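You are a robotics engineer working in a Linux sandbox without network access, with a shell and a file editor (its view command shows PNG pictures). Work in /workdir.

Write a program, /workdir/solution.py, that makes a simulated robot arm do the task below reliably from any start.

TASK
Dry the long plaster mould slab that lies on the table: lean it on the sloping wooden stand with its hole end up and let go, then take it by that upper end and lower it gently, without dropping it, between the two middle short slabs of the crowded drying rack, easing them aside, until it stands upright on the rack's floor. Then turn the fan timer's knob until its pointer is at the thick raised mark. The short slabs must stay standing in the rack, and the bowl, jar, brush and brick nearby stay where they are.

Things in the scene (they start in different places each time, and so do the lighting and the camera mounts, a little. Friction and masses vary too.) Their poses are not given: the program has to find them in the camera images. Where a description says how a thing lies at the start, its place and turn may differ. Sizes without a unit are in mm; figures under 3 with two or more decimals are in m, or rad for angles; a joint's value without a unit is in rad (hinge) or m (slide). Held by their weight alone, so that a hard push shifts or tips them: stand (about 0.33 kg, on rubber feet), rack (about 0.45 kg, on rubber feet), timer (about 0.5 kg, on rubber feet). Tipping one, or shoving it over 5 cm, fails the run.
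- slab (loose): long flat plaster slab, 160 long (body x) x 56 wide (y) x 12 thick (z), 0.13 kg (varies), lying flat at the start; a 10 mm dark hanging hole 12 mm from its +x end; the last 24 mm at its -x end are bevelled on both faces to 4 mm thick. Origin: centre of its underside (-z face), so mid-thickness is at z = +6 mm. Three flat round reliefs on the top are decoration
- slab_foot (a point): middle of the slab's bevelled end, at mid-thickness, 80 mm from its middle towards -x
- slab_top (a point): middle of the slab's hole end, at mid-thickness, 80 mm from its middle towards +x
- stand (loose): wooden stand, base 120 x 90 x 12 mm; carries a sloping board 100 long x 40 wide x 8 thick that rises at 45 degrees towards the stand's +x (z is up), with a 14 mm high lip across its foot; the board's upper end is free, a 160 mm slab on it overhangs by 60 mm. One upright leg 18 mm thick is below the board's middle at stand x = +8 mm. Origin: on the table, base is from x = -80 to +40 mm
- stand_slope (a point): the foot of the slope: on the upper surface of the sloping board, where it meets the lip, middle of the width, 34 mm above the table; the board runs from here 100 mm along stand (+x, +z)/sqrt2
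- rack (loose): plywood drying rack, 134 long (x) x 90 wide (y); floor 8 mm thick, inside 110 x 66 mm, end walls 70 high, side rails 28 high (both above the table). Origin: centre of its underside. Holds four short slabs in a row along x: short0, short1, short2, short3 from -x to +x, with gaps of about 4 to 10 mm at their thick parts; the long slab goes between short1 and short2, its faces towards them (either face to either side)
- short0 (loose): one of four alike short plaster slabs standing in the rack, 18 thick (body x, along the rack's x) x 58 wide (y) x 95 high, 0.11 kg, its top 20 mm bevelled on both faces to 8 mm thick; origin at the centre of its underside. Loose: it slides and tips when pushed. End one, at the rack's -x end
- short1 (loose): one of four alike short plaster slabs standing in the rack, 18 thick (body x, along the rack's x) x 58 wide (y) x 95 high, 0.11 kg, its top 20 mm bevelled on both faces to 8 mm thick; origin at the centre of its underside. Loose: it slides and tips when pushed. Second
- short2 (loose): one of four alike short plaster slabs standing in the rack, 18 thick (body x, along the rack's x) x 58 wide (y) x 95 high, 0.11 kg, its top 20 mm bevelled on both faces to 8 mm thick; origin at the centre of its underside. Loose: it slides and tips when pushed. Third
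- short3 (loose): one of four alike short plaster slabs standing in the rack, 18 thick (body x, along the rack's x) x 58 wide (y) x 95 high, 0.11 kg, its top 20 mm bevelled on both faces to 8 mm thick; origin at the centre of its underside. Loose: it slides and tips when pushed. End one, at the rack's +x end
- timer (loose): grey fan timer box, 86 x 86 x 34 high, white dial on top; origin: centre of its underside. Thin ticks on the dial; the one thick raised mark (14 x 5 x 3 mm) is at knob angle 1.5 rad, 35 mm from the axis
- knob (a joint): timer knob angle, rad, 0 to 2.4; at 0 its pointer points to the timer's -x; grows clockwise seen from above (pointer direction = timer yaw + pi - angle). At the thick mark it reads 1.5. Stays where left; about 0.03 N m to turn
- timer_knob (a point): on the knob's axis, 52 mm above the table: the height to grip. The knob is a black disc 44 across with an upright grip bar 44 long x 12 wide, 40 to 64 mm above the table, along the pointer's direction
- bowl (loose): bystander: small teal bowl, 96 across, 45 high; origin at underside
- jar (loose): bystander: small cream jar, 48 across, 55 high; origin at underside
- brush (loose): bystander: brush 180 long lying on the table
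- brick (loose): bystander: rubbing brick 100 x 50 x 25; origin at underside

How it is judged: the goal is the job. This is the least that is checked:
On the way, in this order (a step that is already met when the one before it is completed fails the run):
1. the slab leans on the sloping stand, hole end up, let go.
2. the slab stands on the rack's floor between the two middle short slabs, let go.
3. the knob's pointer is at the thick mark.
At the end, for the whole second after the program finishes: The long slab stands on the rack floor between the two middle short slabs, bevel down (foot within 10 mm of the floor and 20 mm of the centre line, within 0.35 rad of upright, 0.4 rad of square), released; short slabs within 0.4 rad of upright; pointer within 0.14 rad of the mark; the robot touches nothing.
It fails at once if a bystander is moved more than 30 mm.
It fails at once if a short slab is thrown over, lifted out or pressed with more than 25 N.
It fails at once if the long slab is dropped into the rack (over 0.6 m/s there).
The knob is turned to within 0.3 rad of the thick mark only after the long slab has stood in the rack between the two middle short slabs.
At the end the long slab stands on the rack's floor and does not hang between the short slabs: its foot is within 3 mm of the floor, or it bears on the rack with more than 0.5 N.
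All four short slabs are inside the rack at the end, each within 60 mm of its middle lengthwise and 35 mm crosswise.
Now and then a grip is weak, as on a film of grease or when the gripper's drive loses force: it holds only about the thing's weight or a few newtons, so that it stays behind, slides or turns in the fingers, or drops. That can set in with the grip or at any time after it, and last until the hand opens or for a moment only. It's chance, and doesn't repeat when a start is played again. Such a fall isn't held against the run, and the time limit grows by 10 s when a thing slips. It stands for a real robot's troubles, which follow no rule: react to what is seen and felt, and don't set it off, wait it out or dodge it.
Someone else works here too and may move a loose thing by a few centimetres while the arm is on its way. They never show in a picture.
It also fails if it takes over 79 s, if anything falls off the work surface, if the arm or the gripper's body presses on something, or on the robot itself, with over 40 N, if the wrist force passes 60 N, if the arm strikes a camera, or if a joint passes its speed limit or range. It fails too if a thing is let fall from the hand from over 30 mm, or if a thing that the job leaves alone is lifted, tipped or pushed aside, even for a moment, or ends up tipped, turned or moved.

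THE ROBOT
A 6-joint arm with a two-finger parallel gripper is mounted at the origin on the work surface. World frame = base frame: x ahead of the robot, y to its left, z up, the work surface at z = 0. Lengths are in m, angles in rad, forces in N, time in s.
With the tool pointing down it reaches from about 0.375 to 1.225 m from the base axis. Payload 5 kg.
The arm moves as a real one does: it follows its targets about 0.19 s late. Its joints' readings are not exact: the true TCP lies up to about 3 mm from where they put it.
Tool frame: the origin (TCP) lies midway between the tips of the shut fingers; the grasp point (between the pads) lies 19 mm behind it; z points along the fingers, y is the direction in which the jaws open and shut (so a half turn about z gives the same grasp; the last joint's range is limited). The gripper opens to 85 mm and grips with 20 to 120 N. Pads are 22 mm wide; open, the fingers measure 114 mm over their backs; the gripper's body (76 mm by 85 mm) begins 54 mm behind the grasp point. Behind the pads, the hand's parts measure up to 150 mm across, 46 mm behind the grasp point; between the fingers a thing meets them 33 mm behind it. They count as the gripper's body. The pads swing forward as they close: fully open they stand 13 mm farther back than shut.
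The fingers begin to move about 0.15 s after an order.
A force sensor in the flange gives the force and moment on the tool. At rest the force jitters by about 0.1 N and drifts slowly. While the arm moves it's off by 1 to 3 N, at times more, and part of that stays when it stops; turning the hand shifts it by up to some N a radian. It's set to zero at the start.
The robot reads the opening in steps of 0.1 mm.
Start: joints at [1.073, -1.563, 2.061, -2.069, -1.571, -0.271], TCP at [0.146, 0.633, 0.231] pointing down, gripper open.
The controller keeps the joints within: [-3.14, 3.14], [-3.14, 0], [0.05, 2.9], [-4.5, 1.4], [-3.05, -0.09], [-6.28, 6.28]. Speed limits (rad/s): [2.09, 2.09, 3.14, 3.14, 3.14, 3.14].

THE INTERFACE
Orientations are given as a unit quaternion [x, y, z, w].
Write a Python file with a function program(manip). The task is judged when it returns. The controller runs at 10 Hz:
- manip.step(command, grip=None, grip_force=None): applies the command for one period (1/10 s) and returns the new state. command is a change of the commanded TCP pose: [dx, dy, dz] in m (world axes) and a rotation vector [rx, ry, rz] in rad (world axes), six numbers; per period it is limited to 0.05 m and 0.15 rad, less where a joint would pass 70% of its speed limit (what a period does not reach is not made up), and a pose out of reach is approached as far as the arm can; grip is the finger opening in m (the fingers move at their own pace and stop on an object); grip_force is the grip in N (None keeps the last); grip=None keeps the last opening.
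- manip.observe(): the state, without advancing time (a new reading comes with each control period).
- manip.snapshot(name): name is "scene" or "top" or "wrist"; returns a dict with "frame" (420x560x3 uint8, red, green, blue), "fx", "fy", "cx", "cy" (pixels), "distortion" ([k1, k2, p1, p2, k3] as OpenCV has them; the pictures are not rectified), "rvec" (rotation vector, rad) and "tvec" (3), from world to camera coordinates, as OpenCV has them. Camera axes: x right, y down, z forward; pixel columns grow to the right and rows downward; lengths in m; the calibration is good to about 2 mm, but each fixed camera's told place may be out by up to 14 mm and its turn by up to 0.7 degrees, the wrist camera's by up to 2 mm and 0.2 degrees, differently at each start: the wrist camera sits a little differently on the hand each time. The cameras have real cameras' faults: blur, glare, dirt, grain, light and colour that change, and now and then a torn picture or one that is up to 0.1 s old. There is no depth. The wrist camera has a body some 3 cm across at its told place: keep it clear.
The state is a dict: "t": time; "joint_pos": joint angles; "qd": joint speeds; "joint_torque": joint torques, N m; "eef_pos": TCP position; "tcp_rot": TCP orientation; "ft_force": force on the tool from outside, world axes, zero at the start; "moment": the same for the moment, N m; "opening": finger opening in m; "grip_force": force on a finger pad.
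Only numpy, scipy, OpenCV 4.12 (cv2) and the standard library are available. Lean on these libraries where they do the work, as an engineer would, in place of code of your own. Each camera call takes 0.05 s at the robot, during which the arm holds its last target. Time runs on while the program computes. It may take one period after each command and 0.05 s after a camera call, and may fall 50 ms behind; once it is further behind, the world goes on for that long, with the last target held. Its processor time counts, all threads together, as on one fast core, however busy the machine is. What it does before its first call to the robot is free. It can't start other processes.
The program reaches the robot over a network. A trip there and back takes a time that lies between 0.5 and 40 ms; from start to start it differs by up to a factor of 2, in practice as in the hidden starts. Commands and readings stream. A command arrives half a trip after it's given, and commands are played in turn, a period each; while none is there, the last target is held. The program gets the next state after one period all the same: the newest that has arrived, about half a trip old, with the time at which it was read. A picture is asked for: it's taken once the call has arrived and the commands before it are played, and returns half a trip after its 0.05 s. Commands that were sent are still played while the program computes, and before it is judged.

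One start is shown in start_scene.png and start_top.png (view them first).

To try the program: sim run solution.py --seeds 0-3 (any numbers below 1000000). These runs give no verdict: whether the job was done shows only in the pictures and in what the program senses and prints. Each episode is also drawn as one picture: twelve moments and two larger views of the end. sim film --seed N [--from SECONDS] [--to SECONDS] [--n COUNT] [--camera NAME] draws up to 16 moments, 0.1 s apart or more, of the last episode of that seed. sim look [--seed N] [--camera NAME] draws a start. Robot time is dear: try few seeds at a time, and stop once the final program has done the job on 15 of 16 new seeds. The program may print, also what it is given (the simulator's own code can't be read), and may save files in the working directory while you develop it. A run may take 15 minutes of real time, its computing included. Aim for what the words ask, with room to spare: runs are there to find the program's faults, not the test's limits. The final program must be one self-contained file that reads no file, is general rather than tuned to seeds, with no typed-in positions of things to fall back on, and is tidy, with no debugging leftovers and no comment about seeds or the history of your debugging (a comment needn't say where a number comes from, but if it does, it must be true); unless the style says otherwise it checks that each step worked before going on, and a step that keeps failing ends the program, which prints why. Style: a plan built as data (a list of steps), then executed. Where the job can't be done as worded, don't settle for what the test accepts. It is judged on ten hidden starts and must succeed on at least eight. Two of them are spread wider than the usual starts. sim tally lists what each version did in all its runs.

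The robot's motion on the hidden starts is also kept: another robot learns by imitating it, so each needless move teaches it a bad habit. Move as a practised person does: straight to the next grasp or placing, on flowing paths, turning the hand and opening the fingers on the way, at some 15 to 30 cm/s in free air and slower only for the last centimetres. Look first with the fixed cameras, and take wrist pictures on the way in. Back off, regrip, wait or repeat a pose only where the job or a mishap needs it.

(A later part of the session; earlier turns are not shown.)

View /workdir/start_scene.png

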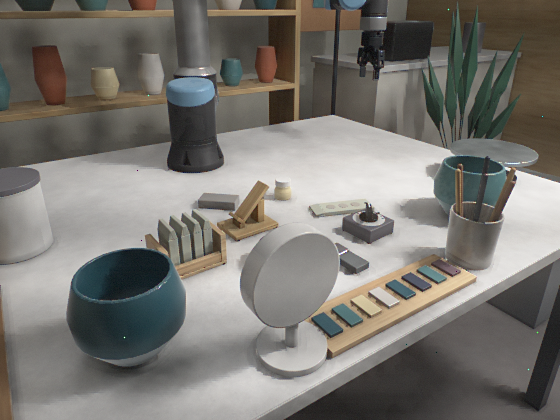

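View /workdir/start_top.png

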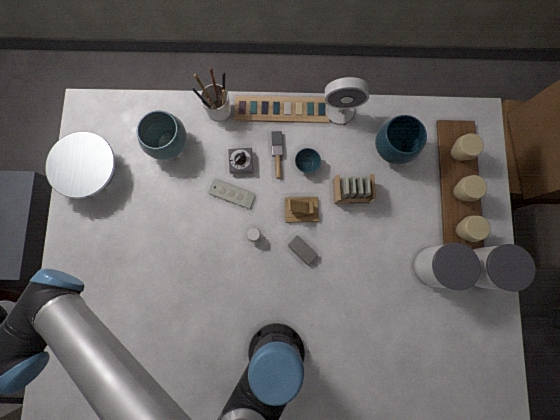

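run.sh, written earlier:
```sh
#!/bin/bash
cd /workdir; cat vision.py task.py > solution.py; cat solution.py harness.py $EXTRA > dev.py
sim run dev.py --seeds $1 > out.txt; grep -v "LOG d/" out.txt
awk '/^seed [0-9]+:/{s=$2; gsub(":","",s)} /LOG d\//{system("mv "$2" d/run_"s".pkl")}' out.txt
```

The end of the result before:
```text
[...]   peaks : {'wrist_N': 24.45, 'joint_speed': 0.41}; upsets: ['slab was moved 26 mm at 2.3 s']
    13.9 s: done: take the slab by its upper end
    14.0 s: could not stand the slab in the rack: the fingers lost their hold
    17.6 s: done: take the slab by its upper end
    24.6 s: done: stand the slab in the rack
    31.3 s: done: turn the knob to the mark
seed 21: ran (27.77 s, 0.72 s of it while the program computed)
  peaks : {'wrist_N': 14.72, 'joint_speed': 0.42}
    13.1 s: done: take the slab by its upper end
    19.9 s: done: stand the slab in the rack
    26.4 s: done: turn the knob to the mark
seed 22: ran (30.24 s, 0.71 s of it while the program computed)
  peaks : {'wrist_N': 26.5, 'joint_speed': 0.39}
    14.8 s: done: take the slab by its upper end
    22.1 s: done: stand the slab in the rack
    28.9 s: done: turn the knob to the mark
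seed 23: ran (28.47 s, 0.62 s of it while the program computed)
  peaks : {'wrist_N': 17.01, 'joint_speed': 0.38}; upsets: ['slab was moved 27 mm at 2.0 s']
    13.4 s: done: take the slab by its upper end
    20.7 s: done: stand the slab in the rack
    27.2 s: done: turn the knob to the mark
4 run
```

```bash
cd /workdir && cat run.sh && cat ends.py && ./run.sh 100-107 >/dev/null 2>&1; cat out.txt | cut -c1-220
```

```bash
cd /workdir && cat solution.py | sed -n 1,700p
```

```text
#!/bin/bash
cd /workdir; cat solution.py harness.py $EXTRA > dev.py
sim run dev.py --seeds $1 > out.txt; grep -v "LOG d/" out.txt
awk '/^seed [0-9]+:/{s=$2; gsub(":","",s)} /LOG d\//{system("mv "$2" d/run_"s".pkl")}' out.txt
import sys,re,cv2,numpy as np
from show import *
txt=open('out.txt').read(); ims=[]
for s,f in re.findall(r'seed (\d+) drawn, picture: (\S+)',txt):
    im=cv2.imread(f)[...,::-1]; L=load(s)
    a=cv2.resize(im[450:675,900:1200][60:170,50:250],(400,220),interpolation=cv2.INTER_CUBIC)
    b=cv2.resize(im[675:,:600][120:330,200:440],(250,220))
    i=max(x[0] for x in L['fits'] if x[1]=='SLAB'); c=cv2.resize(L['shots'][i][1]['frame'][40:330,150:430],(212,220))
    t=np.ascontiguousarray(np.hstack([a,c,b])); cv2.putText(t,s,(3,20),0,.7,(255,0,255),2); ims.append(t)
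sheet(ims,2,'pics/e.png')
seed 100: ran (29.04 s, 0.59 s of it while the program computed)
  peaks (forces smoothed over 0.04 s; joint_speed as a share of its limit): {'wrist_N': 18.7, 'joint_speed': 0.38}
  printed:
    LOG d/r_1799216102515186643.pkl
    0.0 s: done: find the things
    5.3 s: done: pick the slab up
    9.6 s: done: lean the slab on the stand
    14.0 s: done: take the slab by its upper end
    20.7 s: done: stand the slab in the rack
    20.7 s: done: make sure that it is on the rack's floor
    27.7 s: done: turn the knob to the mark
seed 101: ran (27.3 s, 0.64 s of it while the program computed)
  peaks (forces smoothed over 0.04 s; joint_speed as a share of its limit): {'wrist_N': 14.71, 'joint_speed': 0.39}
  printed:
    LOG d/r_1799216102496444840.pkl
    0.0 s: done: find the things
    5.4 s: done: pick the slab up
    9.3 s: done: lean the slab on the stand
    13.5 s: done: take the slab by its upper end
    19.7 s: done: stand the slab in the rack
    19.7 s: done: make sure that it is on the rack's floor
    26.0 s: done: turn the knob to the mark
seed 102: ran (27.2 s, 0.65 s of it while the program computed)
  peaks (forces smoothed over 0.04 s; joint_speed as a share of its limit): {'wrist_N': 19.52, 'joint_speed': 0.43}; upsets: ['slab was moved 26 mm at 2.2 s']
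  printed:
    LOG d/r_1799216102519121676.pkl
    0.0 s: done: find the things
    5.1 s: done: pick the slab up
    9.0 s: done: lean the slab on the stand
    13.3 s: done: take the slab by its upper end
    19.6 s: done: stand the slab in the rack
    19.6 s: done: make sure that it is on the rack's floor
    25.9 s: done: turn the knob to the mark
seed 103: ran (27.94 s, 0.63 s of it while the program computed)
  peaks (forces smoothed over 0.04 s; joint_speed as a share of its limit): {'wrist_N': 20.42, 'joint_speed': 0.39}; upsets: ['slab was moved 18 mm at 2.1 s']
  printed:
    LOG d/r_1799216102385055420.pkl
    0.0 s: done: find the things
    5.2 s: done: pick the slab up
    9.6 s: done: lean the slab on the stand
    13.9 s: done: take the slab by its upper end
    20.2 s: done: stand the slab in the rack
    20.2 s: done: make sure that it is on the rack's floor
    26.6 s: done: turn the knob to the mark
seed 104: ran (27.37 s, 0.57 s of it while the program computed)
  peaks (forces smoothed over 0.04 s; joint_speed as a share of its limit): {'wrist_N': 25.19, 'joint_speed': 0.4}
  printed:
    LOG d/r_1799216146558531166.pkl
    0.0 s: done: find the things
    5.0 s: done: pick the slab up
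    9.1 s: done: lean the slab on the stand
    13.4 s: done: take the slab by its upper end
    19.7 s: done: stand the slab in the rack
    19.7 s: done: make sure that it is on the rack's floor
    26.1 s: done: turn the knob to the mark
seed 105: ran (28.04 s, 0.56 s of it while the program computed)
  peaks (forces smoothed over 0.04 s; joint_speed as a share of its limit): {'wrist_N': 15.53, 'joint_speed': 0.44}; upsets: ['slab was moved 29 mm at 2.2 s']
  printed:
    LOG d/r_1799216147826290822.pkl
    0.0 s: done: find the things
    5.1 s: done: pick the slab up
    9.3 s: done: lean the slab on the stand
    13.6 s: done: take the slab by its upper end
    19.9 s: done: stand the slab in the rack
    19.9 s: done: make sure that it is on the rack's floor
    26.7 s: done: turn the knob to the mark
seed 106: ran (27.99 s, 0.78 s of it while the program computed)
  peaks (forces smoothed over 0.04 s; joint_speed as a share of its limit): {'wrist_N': 18.84, 'joint_speed': 0.39}
  printed:
    LOG d/r_1799216149808347380.pkl
    0.0 s: done: find the things
    5.5 s: done: pick the slab up
    9.2 s: done: lean the slab on the stand
    13.5 s: done: take the slab by its upper end
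    19.7 s: done: stand the slab in the rack
    19.7 s: done: make sure that it is on the rack's floor
    26.7 s: done: turn the knob to the mark
seed 107: ran (27.34 s, 0.59 s of it while the program computed)
  peaks (forces smoothed over 0.04 s; joint_speed as a share of its limit): {'wrist_N': 16.44, 'joint_speed': 0.44}
  printed:
    LOG d/r_1799216149932838749.pkl
    0.0 s: done: find the things
    4.8 s: done: pick the slab up
    8.8 s: done: lean the slab on the stand
    13.0 s: done: take the slab by its upper end
    19.2 s: done: stand the slab in the rack
    19.2 s: done: make sure that it is on the rack's floor
    26.0 s: done: turn the knob to the mark
seed 100 drawn, picture: /workdir/pics/film_56_100.png
seed 101 drawn, picture: /workdir/pics/film_56_101.png
seed 102 drawn, picture: /workdir/pics/film_56_102.png
seed 103 drawn, picture: /workdir/pics/film_56_103.png
seed 104 drawn, picture: /workdir/pics/film_56_104.png
seed 105 drawn, picture: /workdir/pics/film_56_105.png
seed 106 drawn, picture: /workdir/pics/film_56_106.png
seed 107 drawn, picture: /workdir/pics/film_56_107.png
8 run
```

```text
"""Lean the long slab on the stand, stand it in the drying rack, then set the fan timer.

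Things are found by fitting edge models to the pictures: first to the fixed cameras', then to wrist
pictures taken on the way in. Poses are 4x4 matrices in the world frame; lengths are in m.
"""
import itertools
from collections import Counter, deque, namedtuple
from functools import cache

import cv2
import numpy as np
from numpy.linalg import inv
from scipy.spatial.transform import Rotation

cv2.setNumThreads(1)

MM = 1e-3
X, Y, Z, RX, RY, RZ = range(6)
PLANAR, ALL_AXES = (X, Y, RZ), (X, Y, Z, RX, RY, RZ)


# ---------------------------------------------------------------------------------------- poses

def shift(x=0.0, y=0.0, z=0.0):
    pose = np.eye(4)
    pose[:3, 3] = x, y, z
    return pose


def turn(x=0.0, y=0.0, z=0.0):
    pose = np.eye(4)
    pose[:3, :3] = cv2.Rodrigues(np.array([x, y, z], float))[0]
    return pose


def twist(six):
    return shift(*six[:3]) @ turn(*six[3:])


def apply(pose, points):
    return points @ pose[:3, :3].T + pose[:3, 3]


def difference(start, end):
    """Translation and rotation vector, in world axes, that lead from one pose to another."""
    rotation = Rotation.from_matrix(end[:3, :3] @ start[:3, :3].T)
    return np.r_[end[:3, 3] - start[:3, 3], rotation.as_rotvec()]


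def moved(pose, six):
    """A pose after a translation and a rotation about its own origin, both in world axes."""
    result = turn(*six[3:]) @ pose
    result[:3, 3] = pose[:3, 3] + six[:3]
    return result


def distance(a, b):
    return np.linalg.norm(a[:3, 3] - b[:3, 3])


def angle(a, b):
    return np.linalg.norm(difference(a, b)[3:])


def yaw(pose):
    return np.arctan2(pose[1, 0], pose[0, 0])


def wrap(a):
    return (a + np.pi) % (2 * np.pi) - np.pi


def raised(pose, height):
    return shift(z=height) @ pose


def on_table(pose, height=0.0):
    """The level pose with the same place and yaw."""
    return shift(*pose[:2, 3], height) @ turn(z=yaw(pose))


def from_base(pose):
    return np.hypot(*pose[:2, 3])


def nearest(poses, to):
    return min(poses, key=lambda pose: angle(pose, to))


def either_way(pose):
    """A pose and its half turn about z."""
    return pose, pose @ turn(z=np.pi)


def between(start, end, share, position):
    """A position, with an orientation part of the way from one pose's to another's."""
    pose = turn(*difference(start, end)[3:] * share) @ start
    pose[:3, 3] = position[:3, 3]
    return pose


def tilt(pose):
    return np.arccos(np.clip(pose[2, 2], -1, 1))


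def grid(**axes):
    """All combinations of offsets along x, y, z and turns rx, ry, rz, as a stack of poses."""
    values = [axes.get(name, [0.0]) for name in ("x", "y", "z", "rx", "ry", "rz")]
    six = np.stack(np.meshgrid(*values), -1).reshape(-1, 6)
    poses = np.tile(np.eye(4), (len(six), 1, 1))
    poses[:, :3, :3] = Rotation.from_rotvec(six[:, 3:]).as_matrix()
    poses[:, :3, 3] = six[:, :3]
    return poses


def span(reach, step):
    count = int(round(reach / step))
    return np.arange(-count, count + 1) * step


# --------------------------------------------------------------------------------------- models

class Model:
    """A rigid thing as convex solids, which hide what is behind them, and points on its edges.

    Dimensions are given in mm. A point on a painted outline also knows which side is the darker.
    """
    MAX_FACES = 8

    def __init__(self, wooden=False, spacing=5.0):
        self.wooden = wooden
        self.spacing = spacing
        self.solids = np.zeros((0, self.MAX_FACES, 4))
        self.points, self.tangents, self.darker = np.zeros((3, 0, 3))

    def _add(self, points, tangents, darker):
        self.points = np.vstack([self.points, points * MM])
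        self.tangents = np.vstack([self.tangents, np.broadcast_to(tangents, points.shape)])
        self.darker = np.vstack([self.darker, np.broadcast_to(darker, points.shape)])
        return self

    def line(self, a, b, darker=(0, 0, 0), spacing=None):
        a, b = np.array([a, b], float)
        length = np.linalg.norm(b - a)
        count = max(1, round(length / (spacing or self.spacing)))
        share = (np.arange(count)[:, None] + 0.5) / count
        return self._add(a + share * (b - a), (b - a) / length, darker)

    def ring(self, centre, radius, count, dark_inside=True):
        a = np.linspace(0, 2 * np.pi, count, endpoint=False)
        out = np.c_[np.cos(a), np.sin(a), 0 * a]
        return self._add(centre + radius * out, np.cross((0, 0, 1), out),
                         -out if dark_inside else out)

    def patch(self, x, y, z, bearing=0.0, dark_inside=True, spacing=None):
        """A level rectangle's outline, turned by `bearing` about the z axis."""
        corners = apply(turn(z=bearing), np.array(
            [(x[0], y[0], z), (x[1], y[0], z), (x[1], y[1], z), (x[0], y[1], z)], float))
        for a, b in zip(corners, np.roll(corners, -1, 0)):
            inward = np.cross((0, 0, 1), b - a) / np.linalg.norm(b - a)
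            self.line(a, b, inward if dark_inside else -inward, spacing)
        return self

    def prism(self, profile, y, edges=True):
        """A convex (x, z) polygon, listed anticlockwise, extruded over a range of y."""
        profile = np.array(profile, float)
        faces = [(0, -1, 0, y[0] * MM), (0, 1, 0, -y[1] * MM)]
        for a, b in zip(profile, np.roll(profile, -1, 0)):
            out = np.array([b[1] - a[1], a[0] - b[0]]) / np.linalg.norm(b - a)
            faces.append((out[0], 0, out[1], -out @ a * MM))
            if edges:
                self.line((a[0], y[0], a[1]), (a[0], y[1], a[1]))
                for side in y:
                    self.line((a[0], side, a[1]), (b[0], side, b[1]))
        faces += faces[:1] * (self.MAX_FACES - len(faces))
        self.solids = np.concatenate([self.solids, [faces]])
        return self

    def box(self, x, y, z, edges=True):
        return self.prism([(x[0], z[0]), (x[1], z[0]), (x[1], z[1]), (x[0], z[1])], y, edges)


SLOPE_FOOT = (-45.5, 34.0)      # stand (x, z) of the corner between board and lip, mm
MARK_ANGLE = 1.5


def slab_model(reliefs):
    """The long slab, with its origin in the middle, at mid-thickness."""
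    model = Model(spacing=6).prism(
        [(-80, -2), (-56, -6), (80, -6), (80, 6), (-56, 6), (-80, 2)], (-28, 28))
    for y in (-28, 28):
        model.line((80, y, -5), (80, y, 5), spacing=1.25)
    model.ring((68, 0, 6.3), 5, 24)
    for x in reliefs:
        model.ring((x, 0, 6.6), 13, 14)
    return model


def stand_model():
    def on_slope(along, above):
        return [np.add(SLOPE_FOOT, np.array([along[i] - above[j], along[i] + above[j]]) / 2 ** 0.5)
                for i, j in ((0, 0), (1, 0), (1, 1), (0, 1))]

    model = Model(wooden=True).box((-80, 40), (-45, 45), (0, 12))
    model.prism(on_slope((0, 100), (-8, 0)), (-20, 20))
    model.prism(on_slope((-6, 0), (-8, 14)), (-22, 22))
    return model.box((-1, 17), (-18, 18), (12, 76))


def rack_model():
    model = Model(wooden=True, spacing=6).box((-55, 55), (-33, 33), (0, 8), edges=False)
    for x in ((-67, -55), (55, 67)):
        model.box(x, (-45, 45), (0, 70))
    for y in ((-45, -33), (33, 45)):
        model.box((-55, 55), y, (0, 28))
    return model


def timer_model():
    model = Model().box((-43, 43), (-43, 43), (0, 34))
    model.ring((0, 0, 35), 37.7, 40, dark_inside=False)
    model.ring((0, 0, 40), 22, 24)
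    return model.patch((28, 42), (-2.5, 2.5), 38, np.pi - MARK_ANGLE, spacing=2)


def knob_model():
    """The grip bar with its white line and pointer, which point along +x."""
    model = Model(spacing=4).box((-22, 22), (-6, 6), (40, 64))
    model.patch((-2, 20), (-1.7, 1.7), 64.5, dark_inside=False, spacing=1.5)
    return model.patch((22, 30), (-2.5, 2.5), 40, spacing=2)


def hand_model(opening):
    """What of the gripper gets in the wrist camera's way, in the tool frame."""
    half, tips = opening / MM / 2, 1 - pad_setback(opening) / MM
    model = Model().box((-18, 18), (-45, 45), (-140, -83), edges=False)
    for side in (-1, 1):
        model.box((-9, 9), sorted((side * (half - 1), side * (half + 14))), (-60, tips), False)
        model.box((-14, 14), sorted((side * (half / 2 + 3), side * 70)), (-100, tips - 47), False)
    return model


def hand_points(opening):
    """Points on the outside of the open hand and its camera, in the tool frame."""
    half, tips = opening / MM / 2, -pad_setback(opening) / MM
    sections = [(11, half, tips), (11, half + 8, tips), (11, half + 12, tips - 12),
                (14, half + 16, tips - 25), (18, 64, -46), (18, 74, -65), (18, 70, -85), (38, 43, -73)]
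    fingers = [(x, y, z) for wide, out, z in sections for x in (-wide, 0, wide) for y in (-out, out)]
    return np.array([*fingers, *itertools.product((55, 95), (-28, 12), (-124,))]) * MM


def pad_setback(opening):
    """How far the finger tips stand behind the TCP at an opening."""
    return 13 * MM * (opening / (85 * MM)) ** 2.5


SLAB = slab_model(reliefs=())
SLAB_FACE = slab_model(reliefs=(-31, 3, 37))     # the reliefs help to tell it from clutter from afar
STAND = stand_model()
RACK = rack_model()
SHORT = Model().prism([(-9, 0), (9, 0), (9, 75), (4, 95), (-4, 95), (-9, 75)], (-29, 29))
TIMER = timer_model()
KNOB = knob_model()


# --------------------------------------------------------------------------------------- vision

SHARP = 1.0                                 # blur, in pixels, for exact fits
WORK_AREA = ((0.22, 0.82), (-0.54, 0.54))   # the part of the table that is searched
Fit = namedtuple("Fit", "score pose count")


def gradient_image(channels, blur):
    """Both channels' gradients along u, then along v, scaled so that 1 is a faint but real edge."""
    smooth = cv2.GaussianBlur(channels, (0, 0), blur)
    image = cv2.merge([cv2.Sobel(smooth, -1, *order, scale=1 / 8) for order in ((1, 0), (0, 1))])
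    grain = np.median(np.abs(image[::7, ::7]).reshape(-1, 2), axis=0)
    faint = np.maximum(4 * grain, np.array([0.008, 0.005]) / blur)
    return cv2.multiply(image, tuple(np.tile(1 / faint, 2).tolist()))


def edge_match(gradients, nu, nv, brighter, woodier):
    """How strongly an expected edge shows: as a slope, and as a match between -1 and 1.

    `brighter` and `woodier` are the expected signs of change along the normal (nu, nv), 0 if unknown.
    """
    light_u, wood_u, light_v, wood_v = gradients
    light, wood = light_u * nu + light_v * nv, wood_u * nu + wood_v * nv
    use_light, use_wood = np.float32(woodier == 0), np.float32(brighter == 0)
    slope = use_light * use_wood * np.sqrt(light ** 2 + wood ** 2) + light * brighter + wood * woodier
    energy = use_light * (light_u ** 2 + light_v ** 2) + use_wood * (wood_u ** 2 + wood_v ** 2)
    return slope, slope * np.abs(slope) / (1 + energy)


class Camera:
    """A pinhole camera."""

    def __init__(self, matrix, from_world, size):
        self.projection = matrix @ from_world[:3]
        self.pose = inv(from_world)
        self.centre = self.pose[:3, 3]
        self.focal_length = matrix[0, 0]
        self.size = size

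    def project(self, points):
        h = points @ self.projection[:, :3].T + self.projection[:, 3]
        return h[:, :2] / np.maximum(h[:, 2:], 1e-3)

    def rays(self, pixels):
        return np.c_[pixels, np.ones(len(pixels))] @ inv(self.projection[:, :3]).T


OVERHEAD = Camera(np.array([[4000, 0, 200], [0, 4000, 200], [0, 0, 1]]),
                  shift(z=4) @ turn(x=np.pi), (400, 400))


class Picture(Camera):
    """A snapshot, undistorted, as two channels: log brightness and woodenness."""
    _maps = {}

    def __init__(self, shot):
        matrix = np.array([[shot["fx"], 0, shot["cx"]], [0, shot["fy"], shot["cy"]], [0, 0, 1]])
        super().__init__(matrix, shift(*np.ravel(shot["tvec"])) @ turn(*np.ravel(shot["rvec"])),
                         shot["frame"].shape[1::-1])
        key = matrix.tobytes()
        if key not in self._maps:
            self._maps[key] = cv2.initUndistortRectifyMap(
                matrix, np.asarray(shot["distortion"], float), None, matrix, self.size, cv2.CV_32FC1)
        frame = cv2.remap(shot["frame"], *self._maps[key], cv2.INTER_LINEAR,
                          borderMode=cv2.BORDER_REPLICATE)
        red, green, blue = cv2.split(frame.astype(np.float32))
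        total = red + green + blue + 60
        self.channels = cv2.merge([cv2.log(total), (red - blue) / total])
        self._gradients = {}

    def gradients(self, u, v, blur):
        if blur not in self._gradients:
            self._gradients[blur] = gradient_image(self.channels, blur)
        return cv2.split(cv2.remap(self._gradients[blur], np.float32(u), np.float32(v),
                                   cv2.INTER_LINEAR))

    def level(self, corner, cell, size):
        """Gradients on a level grid that starts at `corner`; its columns run along x, its rows along y."""
        to_world = np.array([[cell, 0, corner[0]], [0, cell, corner[1]], [0, 0, corner[2]], [0, 0, 1]])
        view = cv2.warpPerspective(self.channels, self.projection @ to_world, size,
                                   flags=cv2.INTER_LINEAR | cv2.WARP_INVERSE_MAP,
                                   borderMode=cv2.BORDER_REPLICATE)
        return cv2.split(gradient_image(view, 0.8))


def first_hits(origin, rays, scene, shrink=0.0):
    """Per ray: how many ray lengths away it meets the scene, and whether it meets wood there."""
    faces = np.concatenate([model.solids @ inv(pose) for model, pose in scene])
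    wooden = np.concatenate([[model.wooden] * len(model.solids) for model, _ in scene])
    outside = np.float32(faces[..., :3] @ origin + faces[..., 3] + shrink)
    closing = np.float32(faces[..., :3]) @ np.float32(rays.T) + np.float32(1e-12)
    crossing = -outside[..., None] / closing
    enter = np.where(closing < 0, crossing, 0).max(1)
    leave = np.where(closing > 0, crossing, np.inf).min(1)
    depth = np.where(enter < leave, enter, np.inf)
    nearest = depth.min(0)
    return nearest, wooden[depth.argmin(0)] & np.isfinite(nearest)


def clearance(points, scene):
    """A lower bound on how far the points keep from the scene; negative if one lies inside."""
    faces = np.concatenate([model.solids @ inv(pose) for model, pose in scene])
    return (faces[..., :3] @ points.T + faces[..., 3:]).max(1).min()


class Outline:
    """The edge points of a posed model that a camera sees past `others`, and what to expect there."""

    def __init__(self, camera, model, pose, others=(), every=1):
        self.camera = camera
        scene = [(model, pose), *others]
        world = apply(pose, model.points[::every])
        pixels = camera.project(world)
        seen = np.all((pixels > 8) & (pixels < np.subtract(camera.size, 9)), axis=1)
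        rays = world - camera.centre
        seen &= first_hits(camera.centre, rays, scene, 0.3 * MM)[0] > 1
        painted_face = np.cross(model.tangents[::every], model.darker[::every]) @ pose[:3, :3].T
< truncated lines 383-387 >
...xels[seen]
        self.normals = np.concatenate(self._project(pose[None])[2:]).T
        darker = camera.project(apply(pose, self.points + MM * darker)) - pixels
        self.brighter = -np.float32(np.sign((darker.round(6) * self.normals).sum(1)))
        self.woodier = np.zeros(len(pixels), np.float32)
        if any(m.wooden for m, _ in scene):
            for side in (-1, 1):
                beside = camera.rays(pixels + 1.5 * side * self.normals)
                self.woodier += side * first_hits(camera.centre, beside, scene)[1]
        self.woodier[self.brighter != 0] = 0
        self.weights = np.float32(np.where(model.wooden & (self.woodier == 0), 0.4, 1.0))
        self.weights[self.brighter != 0] = 1.5
        along = camera.project(apply(pose, self.points + MM * self.tangents)) - pixels
        stretch = np.linalg.norm(along, axis=1)
        self.weights *= np.clip(1.3 * stretch / stretch.max(initial=1e-6), 0.1, 1)

    def _project(self, poses):
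        """Per pose and point: the pixel (u, v) and the edge's unit normal there."""
        matrices = np.float32(self.camera.projection @ poses).transpose(1, 0, 2)
        hu, hv, depth = matrices[..., :3] @ np.float32(self.points.T) + matrices[..., 3:]
        tu, tv, tw = matrices[..., :3] @ np.float32(self.tangents.T)
        u, v = hu / depth, hv / depth
        nu, nv = tv - v * tw, u * tw - tu
        length = np.sqrt(nu * nu + nv * nv) + np.float32(1e-6)
        return u, v, nu / length, nv / length

    def _edges(self, u, v, nu, nv, blur):
        return edge_match(self.camera.gradients(u, v, blur), nu, nv, self.brighter, self.woodier)

    def scores(self, poses, blur):
        """The mean edge match for each pose of a stack."""
        if len(self.points) < 8:
            return np.zeros(len(poses))
        match = np.vstack([self._edges(*self._project(poses[i:i + 200]), blur)[1]
                           for i in range(0, len(poses), 200)])
        return (match * self.weights).sum(1) / self.weights.sum()

    def refine(self, pose, free):
        """Slide the pose onto the nearest edges by robust least squares along its `free` axes."""
        if len(self.points) < 8:
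            return pose
        probes = np.arange(-6, 6.1, 0.5)[:, None]
        column = np.arange(len(self.points))
        steps = np.diag([MM] * 3 + [0.015] * 3)[list(free)]
        nu, nv = self.normals.T
        for width in (3.0, 2.0, 1.3, 1.0):
            pixels = self.camera.project(apply(pose, self.points))
            slope, match = self._edges(pixels[:, 0] + probes * nu, pixels[:, 1] + probes * nv,
                                       nu, nv, SHARP)
            peak = (slope[1:-1] >= slope[:-2]) & (slope[1:-1] > slope[2:])
            match = peak * np.maximum(match[1:-1], 0)
            nearness = np.exp(-0.25 * (probes[1:-1] / width) ** 2)
            best = (match * np.abs(slope[1:-1]) ** 0.25 * nearness).argmax(0)
            before, at, after = (slope[best + k, column] for k in range(3))
            offset = probes[best + 1, 0] + np.clip(
                0.25 * (after - before) / np.maximum(2 * at - before - after, 1e-6), -0.5, 0.5)
            jacobian = np.stack([
                ((self.camera.project(apply(pose @ twist(step), self.points)) - pixels)
                 * self.normals).sum(1) for step in steps], 1)
            delta = np.zeros(len(free))
            for _ in range(3):
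                residual = (offset - jacobian @ delta) / (0.6 * width)
                weighted = jacobian.T * self.weights * match[best, column] / (1 + residual ** 2)
                delta = np.linalg.solve(weighted @ jacobian + 0.2 * np.eye(len(free)), weighted @ offset)
            pose = pose @ twist(delta @ steps)
        return pose


def fit(picture, model, pose, free=PLANAR, others=()):
    """The nearest pose that matches the picture's edges."""
    outline = Outline(picture, model, pose, others)
    pose = outline.refine(pose, free)
    return Fit(outline.scores(pose[None], SHARP)[0], pose, len(outline.points))


def search(picture, model, pose, offsets, others=(), blur=2.0):
    """The best-matching of a pose's `offsets`, coarsely scored on some of the edge points."""
    poses = pose @ offsets
    return poses[Outline(picture, model, pose, others, every=3).scores(poses, blur).argmax()]


def best_first(fits):
    return sorted(fits, key=lambda found: -found.score)


def find(picture, model, height=0.0, contents=lambda pose: (), taken=()):
    """Fits, best first, for a model lying anywhere in the work area at any yaw.

    Its level edges are matched everywhere at once on views rectified at their heights.
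    """
    cell, rim, bins = 3.5 * MM, 26, 16
    outline = Outline(OVERHEAD, model, shift(z=height), contents(shift(z=height)), every=2)
    level = np.abs(outline.tangents[:, 2]) < 0.3
    points, normals = outline.points[level], outline.normals[level]
    bearings = np.arctan2(-normals[:, 1], normals[:, 0])
    heights = np.round((points[:, 2] + height) / 0.012) * 0.012
    kinds = list(zip(heights, outline.brighter[level], outline.woodier[level], outline.weights[level]))
    (x0, x1), (y0, y1) = WORK_AREA
    columns, rows = int((x1 - x0) / cell), int((y1 - y0) / cell)
    views = {z: picture.level((x0 - rim * cell, y0 - rim * cell, z), cell,
                              (columns + 2 * rim, rows + 2 * rim)) for z in set(heights)}

    @cache
    def response(sector, z, brighter, woodier, weight):
        nu, nv = np.float32([np.cos(sector * 2 * np.pi / bins), np.sin(sector * 2 * np.pi / bins)])
        return np.int16(edge_match(views[z], nu, nv, brighter, woodier)[1] * (100 * weight))

    def blank(image, column, row, radius):
        cv2.circle(image, (int(column), int(row)), int(radius / cell), 0, -1)

    peaks = []
    for heading in np.linspace(-np.pi, np.pi, 72, endpoint=False):
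        cells = np.round(apply(turn(z=heading), points)[:, :2] / cell).astype(int) + rim
        sectors = np.round((bearings + heading) / (2 * np.pi) * bins).astype(int) % bins
        total = np.zeros((rows, columns), np.int16)
        for (column, row), sector, kind in zip(cells, sectors, kinds):
            total += response(sector, *kind)[row:row + rows, column:column + columns]
        for other in taken:
            blank(total, (other[0, 3] - x0) / cell, (other[1, 3] - y0) / cell, 0.07)
        for _ in range(3):
            _, value, _, (column, row) = cv2.minMaxLoc(total)
            place = shift(x0 + column * cell, y0 + row * cell, height)
            peaks.append(Fit(value, place @ turn(z=heading), 0))
            blank(total, column, row, 0.05)
    starts = []
    for peak in best_first(peaks):
        if len(starts) < 8 and all(
                distance(peak.pose, other) > 0.02 or angle(peak.pose, other) > 0.3 for other in starts):
            starts.append(peak.pose)
    return best_first(fit(picture, model, pose, PLANAR, contents(pose)) for pose in starts)


def find_in_both(top, side, model, height=0.0, contents=lambda pose: (), taken=()):
    """The fit that the two fixed cameras support best, allowing for their disagreement."""
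    disagreement = grid(x=span(0.036, 0.006), y=span(0.036, 0.006))

    def confirmed(picture, pose):
        pose = search(picture, model, pose, disagreement, contents(pose))
        return fit(picture, model, pose, PLANAR, contents(pose))

    def candidates(picture):
        return find(picture, model, height, contents, taken=taken)[:3]

    pairs = [(found, confirmed(side, found.pose)) for found in candidates(top)]
    if pairs[0][0].score < 0.62:
        pairs += [(confirmed(top, found.pose), found) for found in candidates(side)]
    return best_first(Fit(np.cbrt(above.score ** 3 + beside.score ** 3),
                          (above if above.score > 0.4 else beside).pose, above.count)
                      for above, beside in pairs)[0]


def dark_spots(picture, radius):
    """The pixels that are darker than a whole circle around them, the most distinct first."""
    light = cv2.GaussianBlur(picture.channels[..., 0], (0, 0), radius / 3)
    reach = round(1.8 * radius)
    circle = cv2.circle(np.zeros((2 * reach + 1,) * 2, np.uint8), (reach, reach), reach, 1)
    contrast = cv2.erode(light, circle) - light
    rows, columns = np.nonzero((contrast > 0.1) & (contrast == cv2.dilate(contrast, np.ones_like(circle))))
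    best = np.argsort(-contrast[rows, columns])
    return np.c_[columns[best], rows[best]]


@cache
def resting_poses():
    """Ways in which a fallen slab may rest, as poses that have the hole's mouth on the z axis."""
    poses = []
    for pitch, roll, base in [*itertools.product(span(0.9, 0.15), (-0.3, 0, 0.3), (0.0,)),
                              (0, 0, 0.015), (0, 0, 0.03), (0, 0, 0.103)]:
        pose = turn(y=pitch) @ turn(x=roll) @ shift(-68 * MM, 0, -6 * MM)
        poses.append(grid(rz=np.arange(0, 2 * np.pi, 0.06)) @ shift(z=base - lowest(pose)) @ pose)
    return np.concatenate(poses)


def lowest(slab):
    """The height of a posed slab's lowest point."""
    return apply(slab, SLAB.points)[:, 2].min()


def find_fallen(picture, others):
    """Fits, best first, for a slab that rests level or propped up, found by way of its hole."""
    poses = resting_poses()
    hole_heights = (poses @ (68 * MM, 0, 6 * MM, 1))[:, 2]
    radius = 5 * MM * picture.focal_length / (picture.centre[2] - 0.02)
    rim = Outline(OVERHEAD, SLAB, np.eye(4), every=2)
    rim.camera = picture
    rays = picture.rays(dark_spots(picture, radius))
    beyond_hand = first_hits(picture.centre, rays, others)[0] > 0.17
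    fits = []
    for ray in rays[beyond_hand][:8]:
        placed = poses.copy()
        placed[:, :2, 3] += picture.centre[:2] + np.outer(hole_heights - picture.centre[2], ray[:2] / ray[2])
        scores = rim.scores(placed, 2.0)
        level = (poses[:, 2, 2] > 0.999) & (poses[:, 2, 3] < 0.01)
        for kind, free, handicap in ((level, PLANAR, 0.0), (~level, ALL_AXES, 0.06)):
            found = Fit(0, placed[kind][scores[kind].argmax()], 0)
            for _ in range(3):
                found = fit(picture, SLAB, found.pose, free, others)
            if clearance(apply(found.pose, SLAB.points), others) < -3 * MM:
                handicap += 0.1
            if found.count > 80 and lowest(found.pose) > -4 * MM:
                fits.append(found._replace(score=found.score - handicap))
    return best_first(fits)


# --------------------------------------------------------------------------------------- motion

PERIOD = 0.1
FAST, NEAR, SLOW, WARY, CREEP = 0.28, 0.15, 0.07, 0.018, 0.011      # m/s
TURN_SPEED = 1.2    # rad/s
GRIP_FORCE = 30     # N
UP = np.array([0.0, 0.0, 1.0])


class Mishap(Exception):
    """A step did not go as planned."""


class Arm:
    """Flowing motion: a lead pose runs along straight legs and the command is its running mean."""
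    SMOOTHING = 3

    def __init__(self, manip):
        self.manip = manip
        self.state = manip.observe()
        self.commanded = self.pose
        self.trail = deque([self.pose] * self.SMOOTHING, self.SMOOTHING)
        self.forces = deque([self.force], 4)
        self.grip = None
        self.holding = None             # the width of what the fingers hold
        self.last_held = self.pose      # where they last held it

    @property
    def pose(self):
        pose = shift(*self.state["eef_pos"])
        pose[:3, :3] = Rotation.from_quat(self.state["tcp_rot"]).as_matrix()
        return pose

    @property
    def lead(self):
        return self.trail[-1]

    @property
    def force(self):
        return np.array(self.state["ft_force"])

    @property
    def opening(self):
        return self.state["opening"]

    def tick(self, lead=None):
        """One control period. Raises a mishap if the fingers shut on what they were holding."""
        self.trail.append(self.lead if lead is None else lead)
        command = np.mean([difference(self.commanded, pose) for pose in self.trail], axis=0)
        command /= max(1, np.linalg.norm(command[:3]) / 0.049, np.linalg.norm(command[3:]) / 0.148)
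        self.commanded = moved(self.commanded, command)
        self.state = self.manip.step(command, self.grip, GRIP_FORCE)
        self.forces.append(self.force)
        if self.holding and self.opening < self.holding - 6 * MM:
            self.holding = None
            raise Mishap("the fingers lost their hold")
        if self.holding and self.state["grip_force"] > 0.5:
            self.last_held = self.pose

    def advance(self, goal, speed):
        """One period towards a goal; returns how many more it takes the lead pose to get there."""
        gap = difference(self.lead, goal)
        duration = max(np.linalg.norm(gap[:3]) / speed, np.linalg.norm(gap[3:]) / TURN_SPEED)
        periods = max(1, round(duration / PERIOD))
        self.tick(moved(self.lead, gap / periods))
        return periods - 1

    def move(self, goal, speed, look=None):
        """Lead the hand to a pose, or to what a function gives as the looks on the way update it.

        It returns while the hand is still moving, so that the next leg joins on.
        """
        for period in itertools.count(1):
            to_go = self.advance(goal() if callable(goal) else goal, speed)
            if not to_go:
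                return
            if look and period % 2 == 0 and to_go < 5:
                look()

    def rise_to(self, height, speed):
        if self.lead[2, 3] < height:
            self.move(raised(self.lead, height - self.lead[2, 3]), speed)

    def settle(self, tolerance):
        """Let the hand catch up, making up for anything that the controller's limits cut off."""
        for _ in range(15):
            before = self.pose
            if distance(before, self.lead) < tolerance and angle(before, self.lead) < 10 * tolerance:
                return
            all_sent = np.allclose(self.commanded, self.trail[0]) and np.allclose(self.trail[0], self.lead)
            self.tick()
            if all_sent and distance(before, self.pose) + 0.1 * angle(before, self.pose) < 0.15 * MM:
                self.commanded = self.pose

    def halt(self, away):
        """Stop where the hand is now. A brief order to go `away` takes up the arm's lag."""
        stop = self.pose
        self.trail.extend([shift(*away * 3 * MM) @ stop] * self.SMOOTHING)
        self.tick()
        self.trail.extend([shift(*away * 0.3 * MM) @ stop] * self.SMOOTHING)

    def mean_force(self):
        return np.median(self.forces, axis=0)

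    def touch_down(self, goal, speed, limit, overrun, wary=0.0, gentle=np.inf, rest=None, up=UP):
        """Sink towards a pose where contact is expected, slowing to a creep, until it is felt.

        Contact is a force of `limit`, or a lasting one of `gentle` past the goal, over the sensor's
        reading at `rest`. From `wary` above the goal the hand is slow enough to stop on something
        unexpected. Returns False if there is none by `overrun` past the goal.
```

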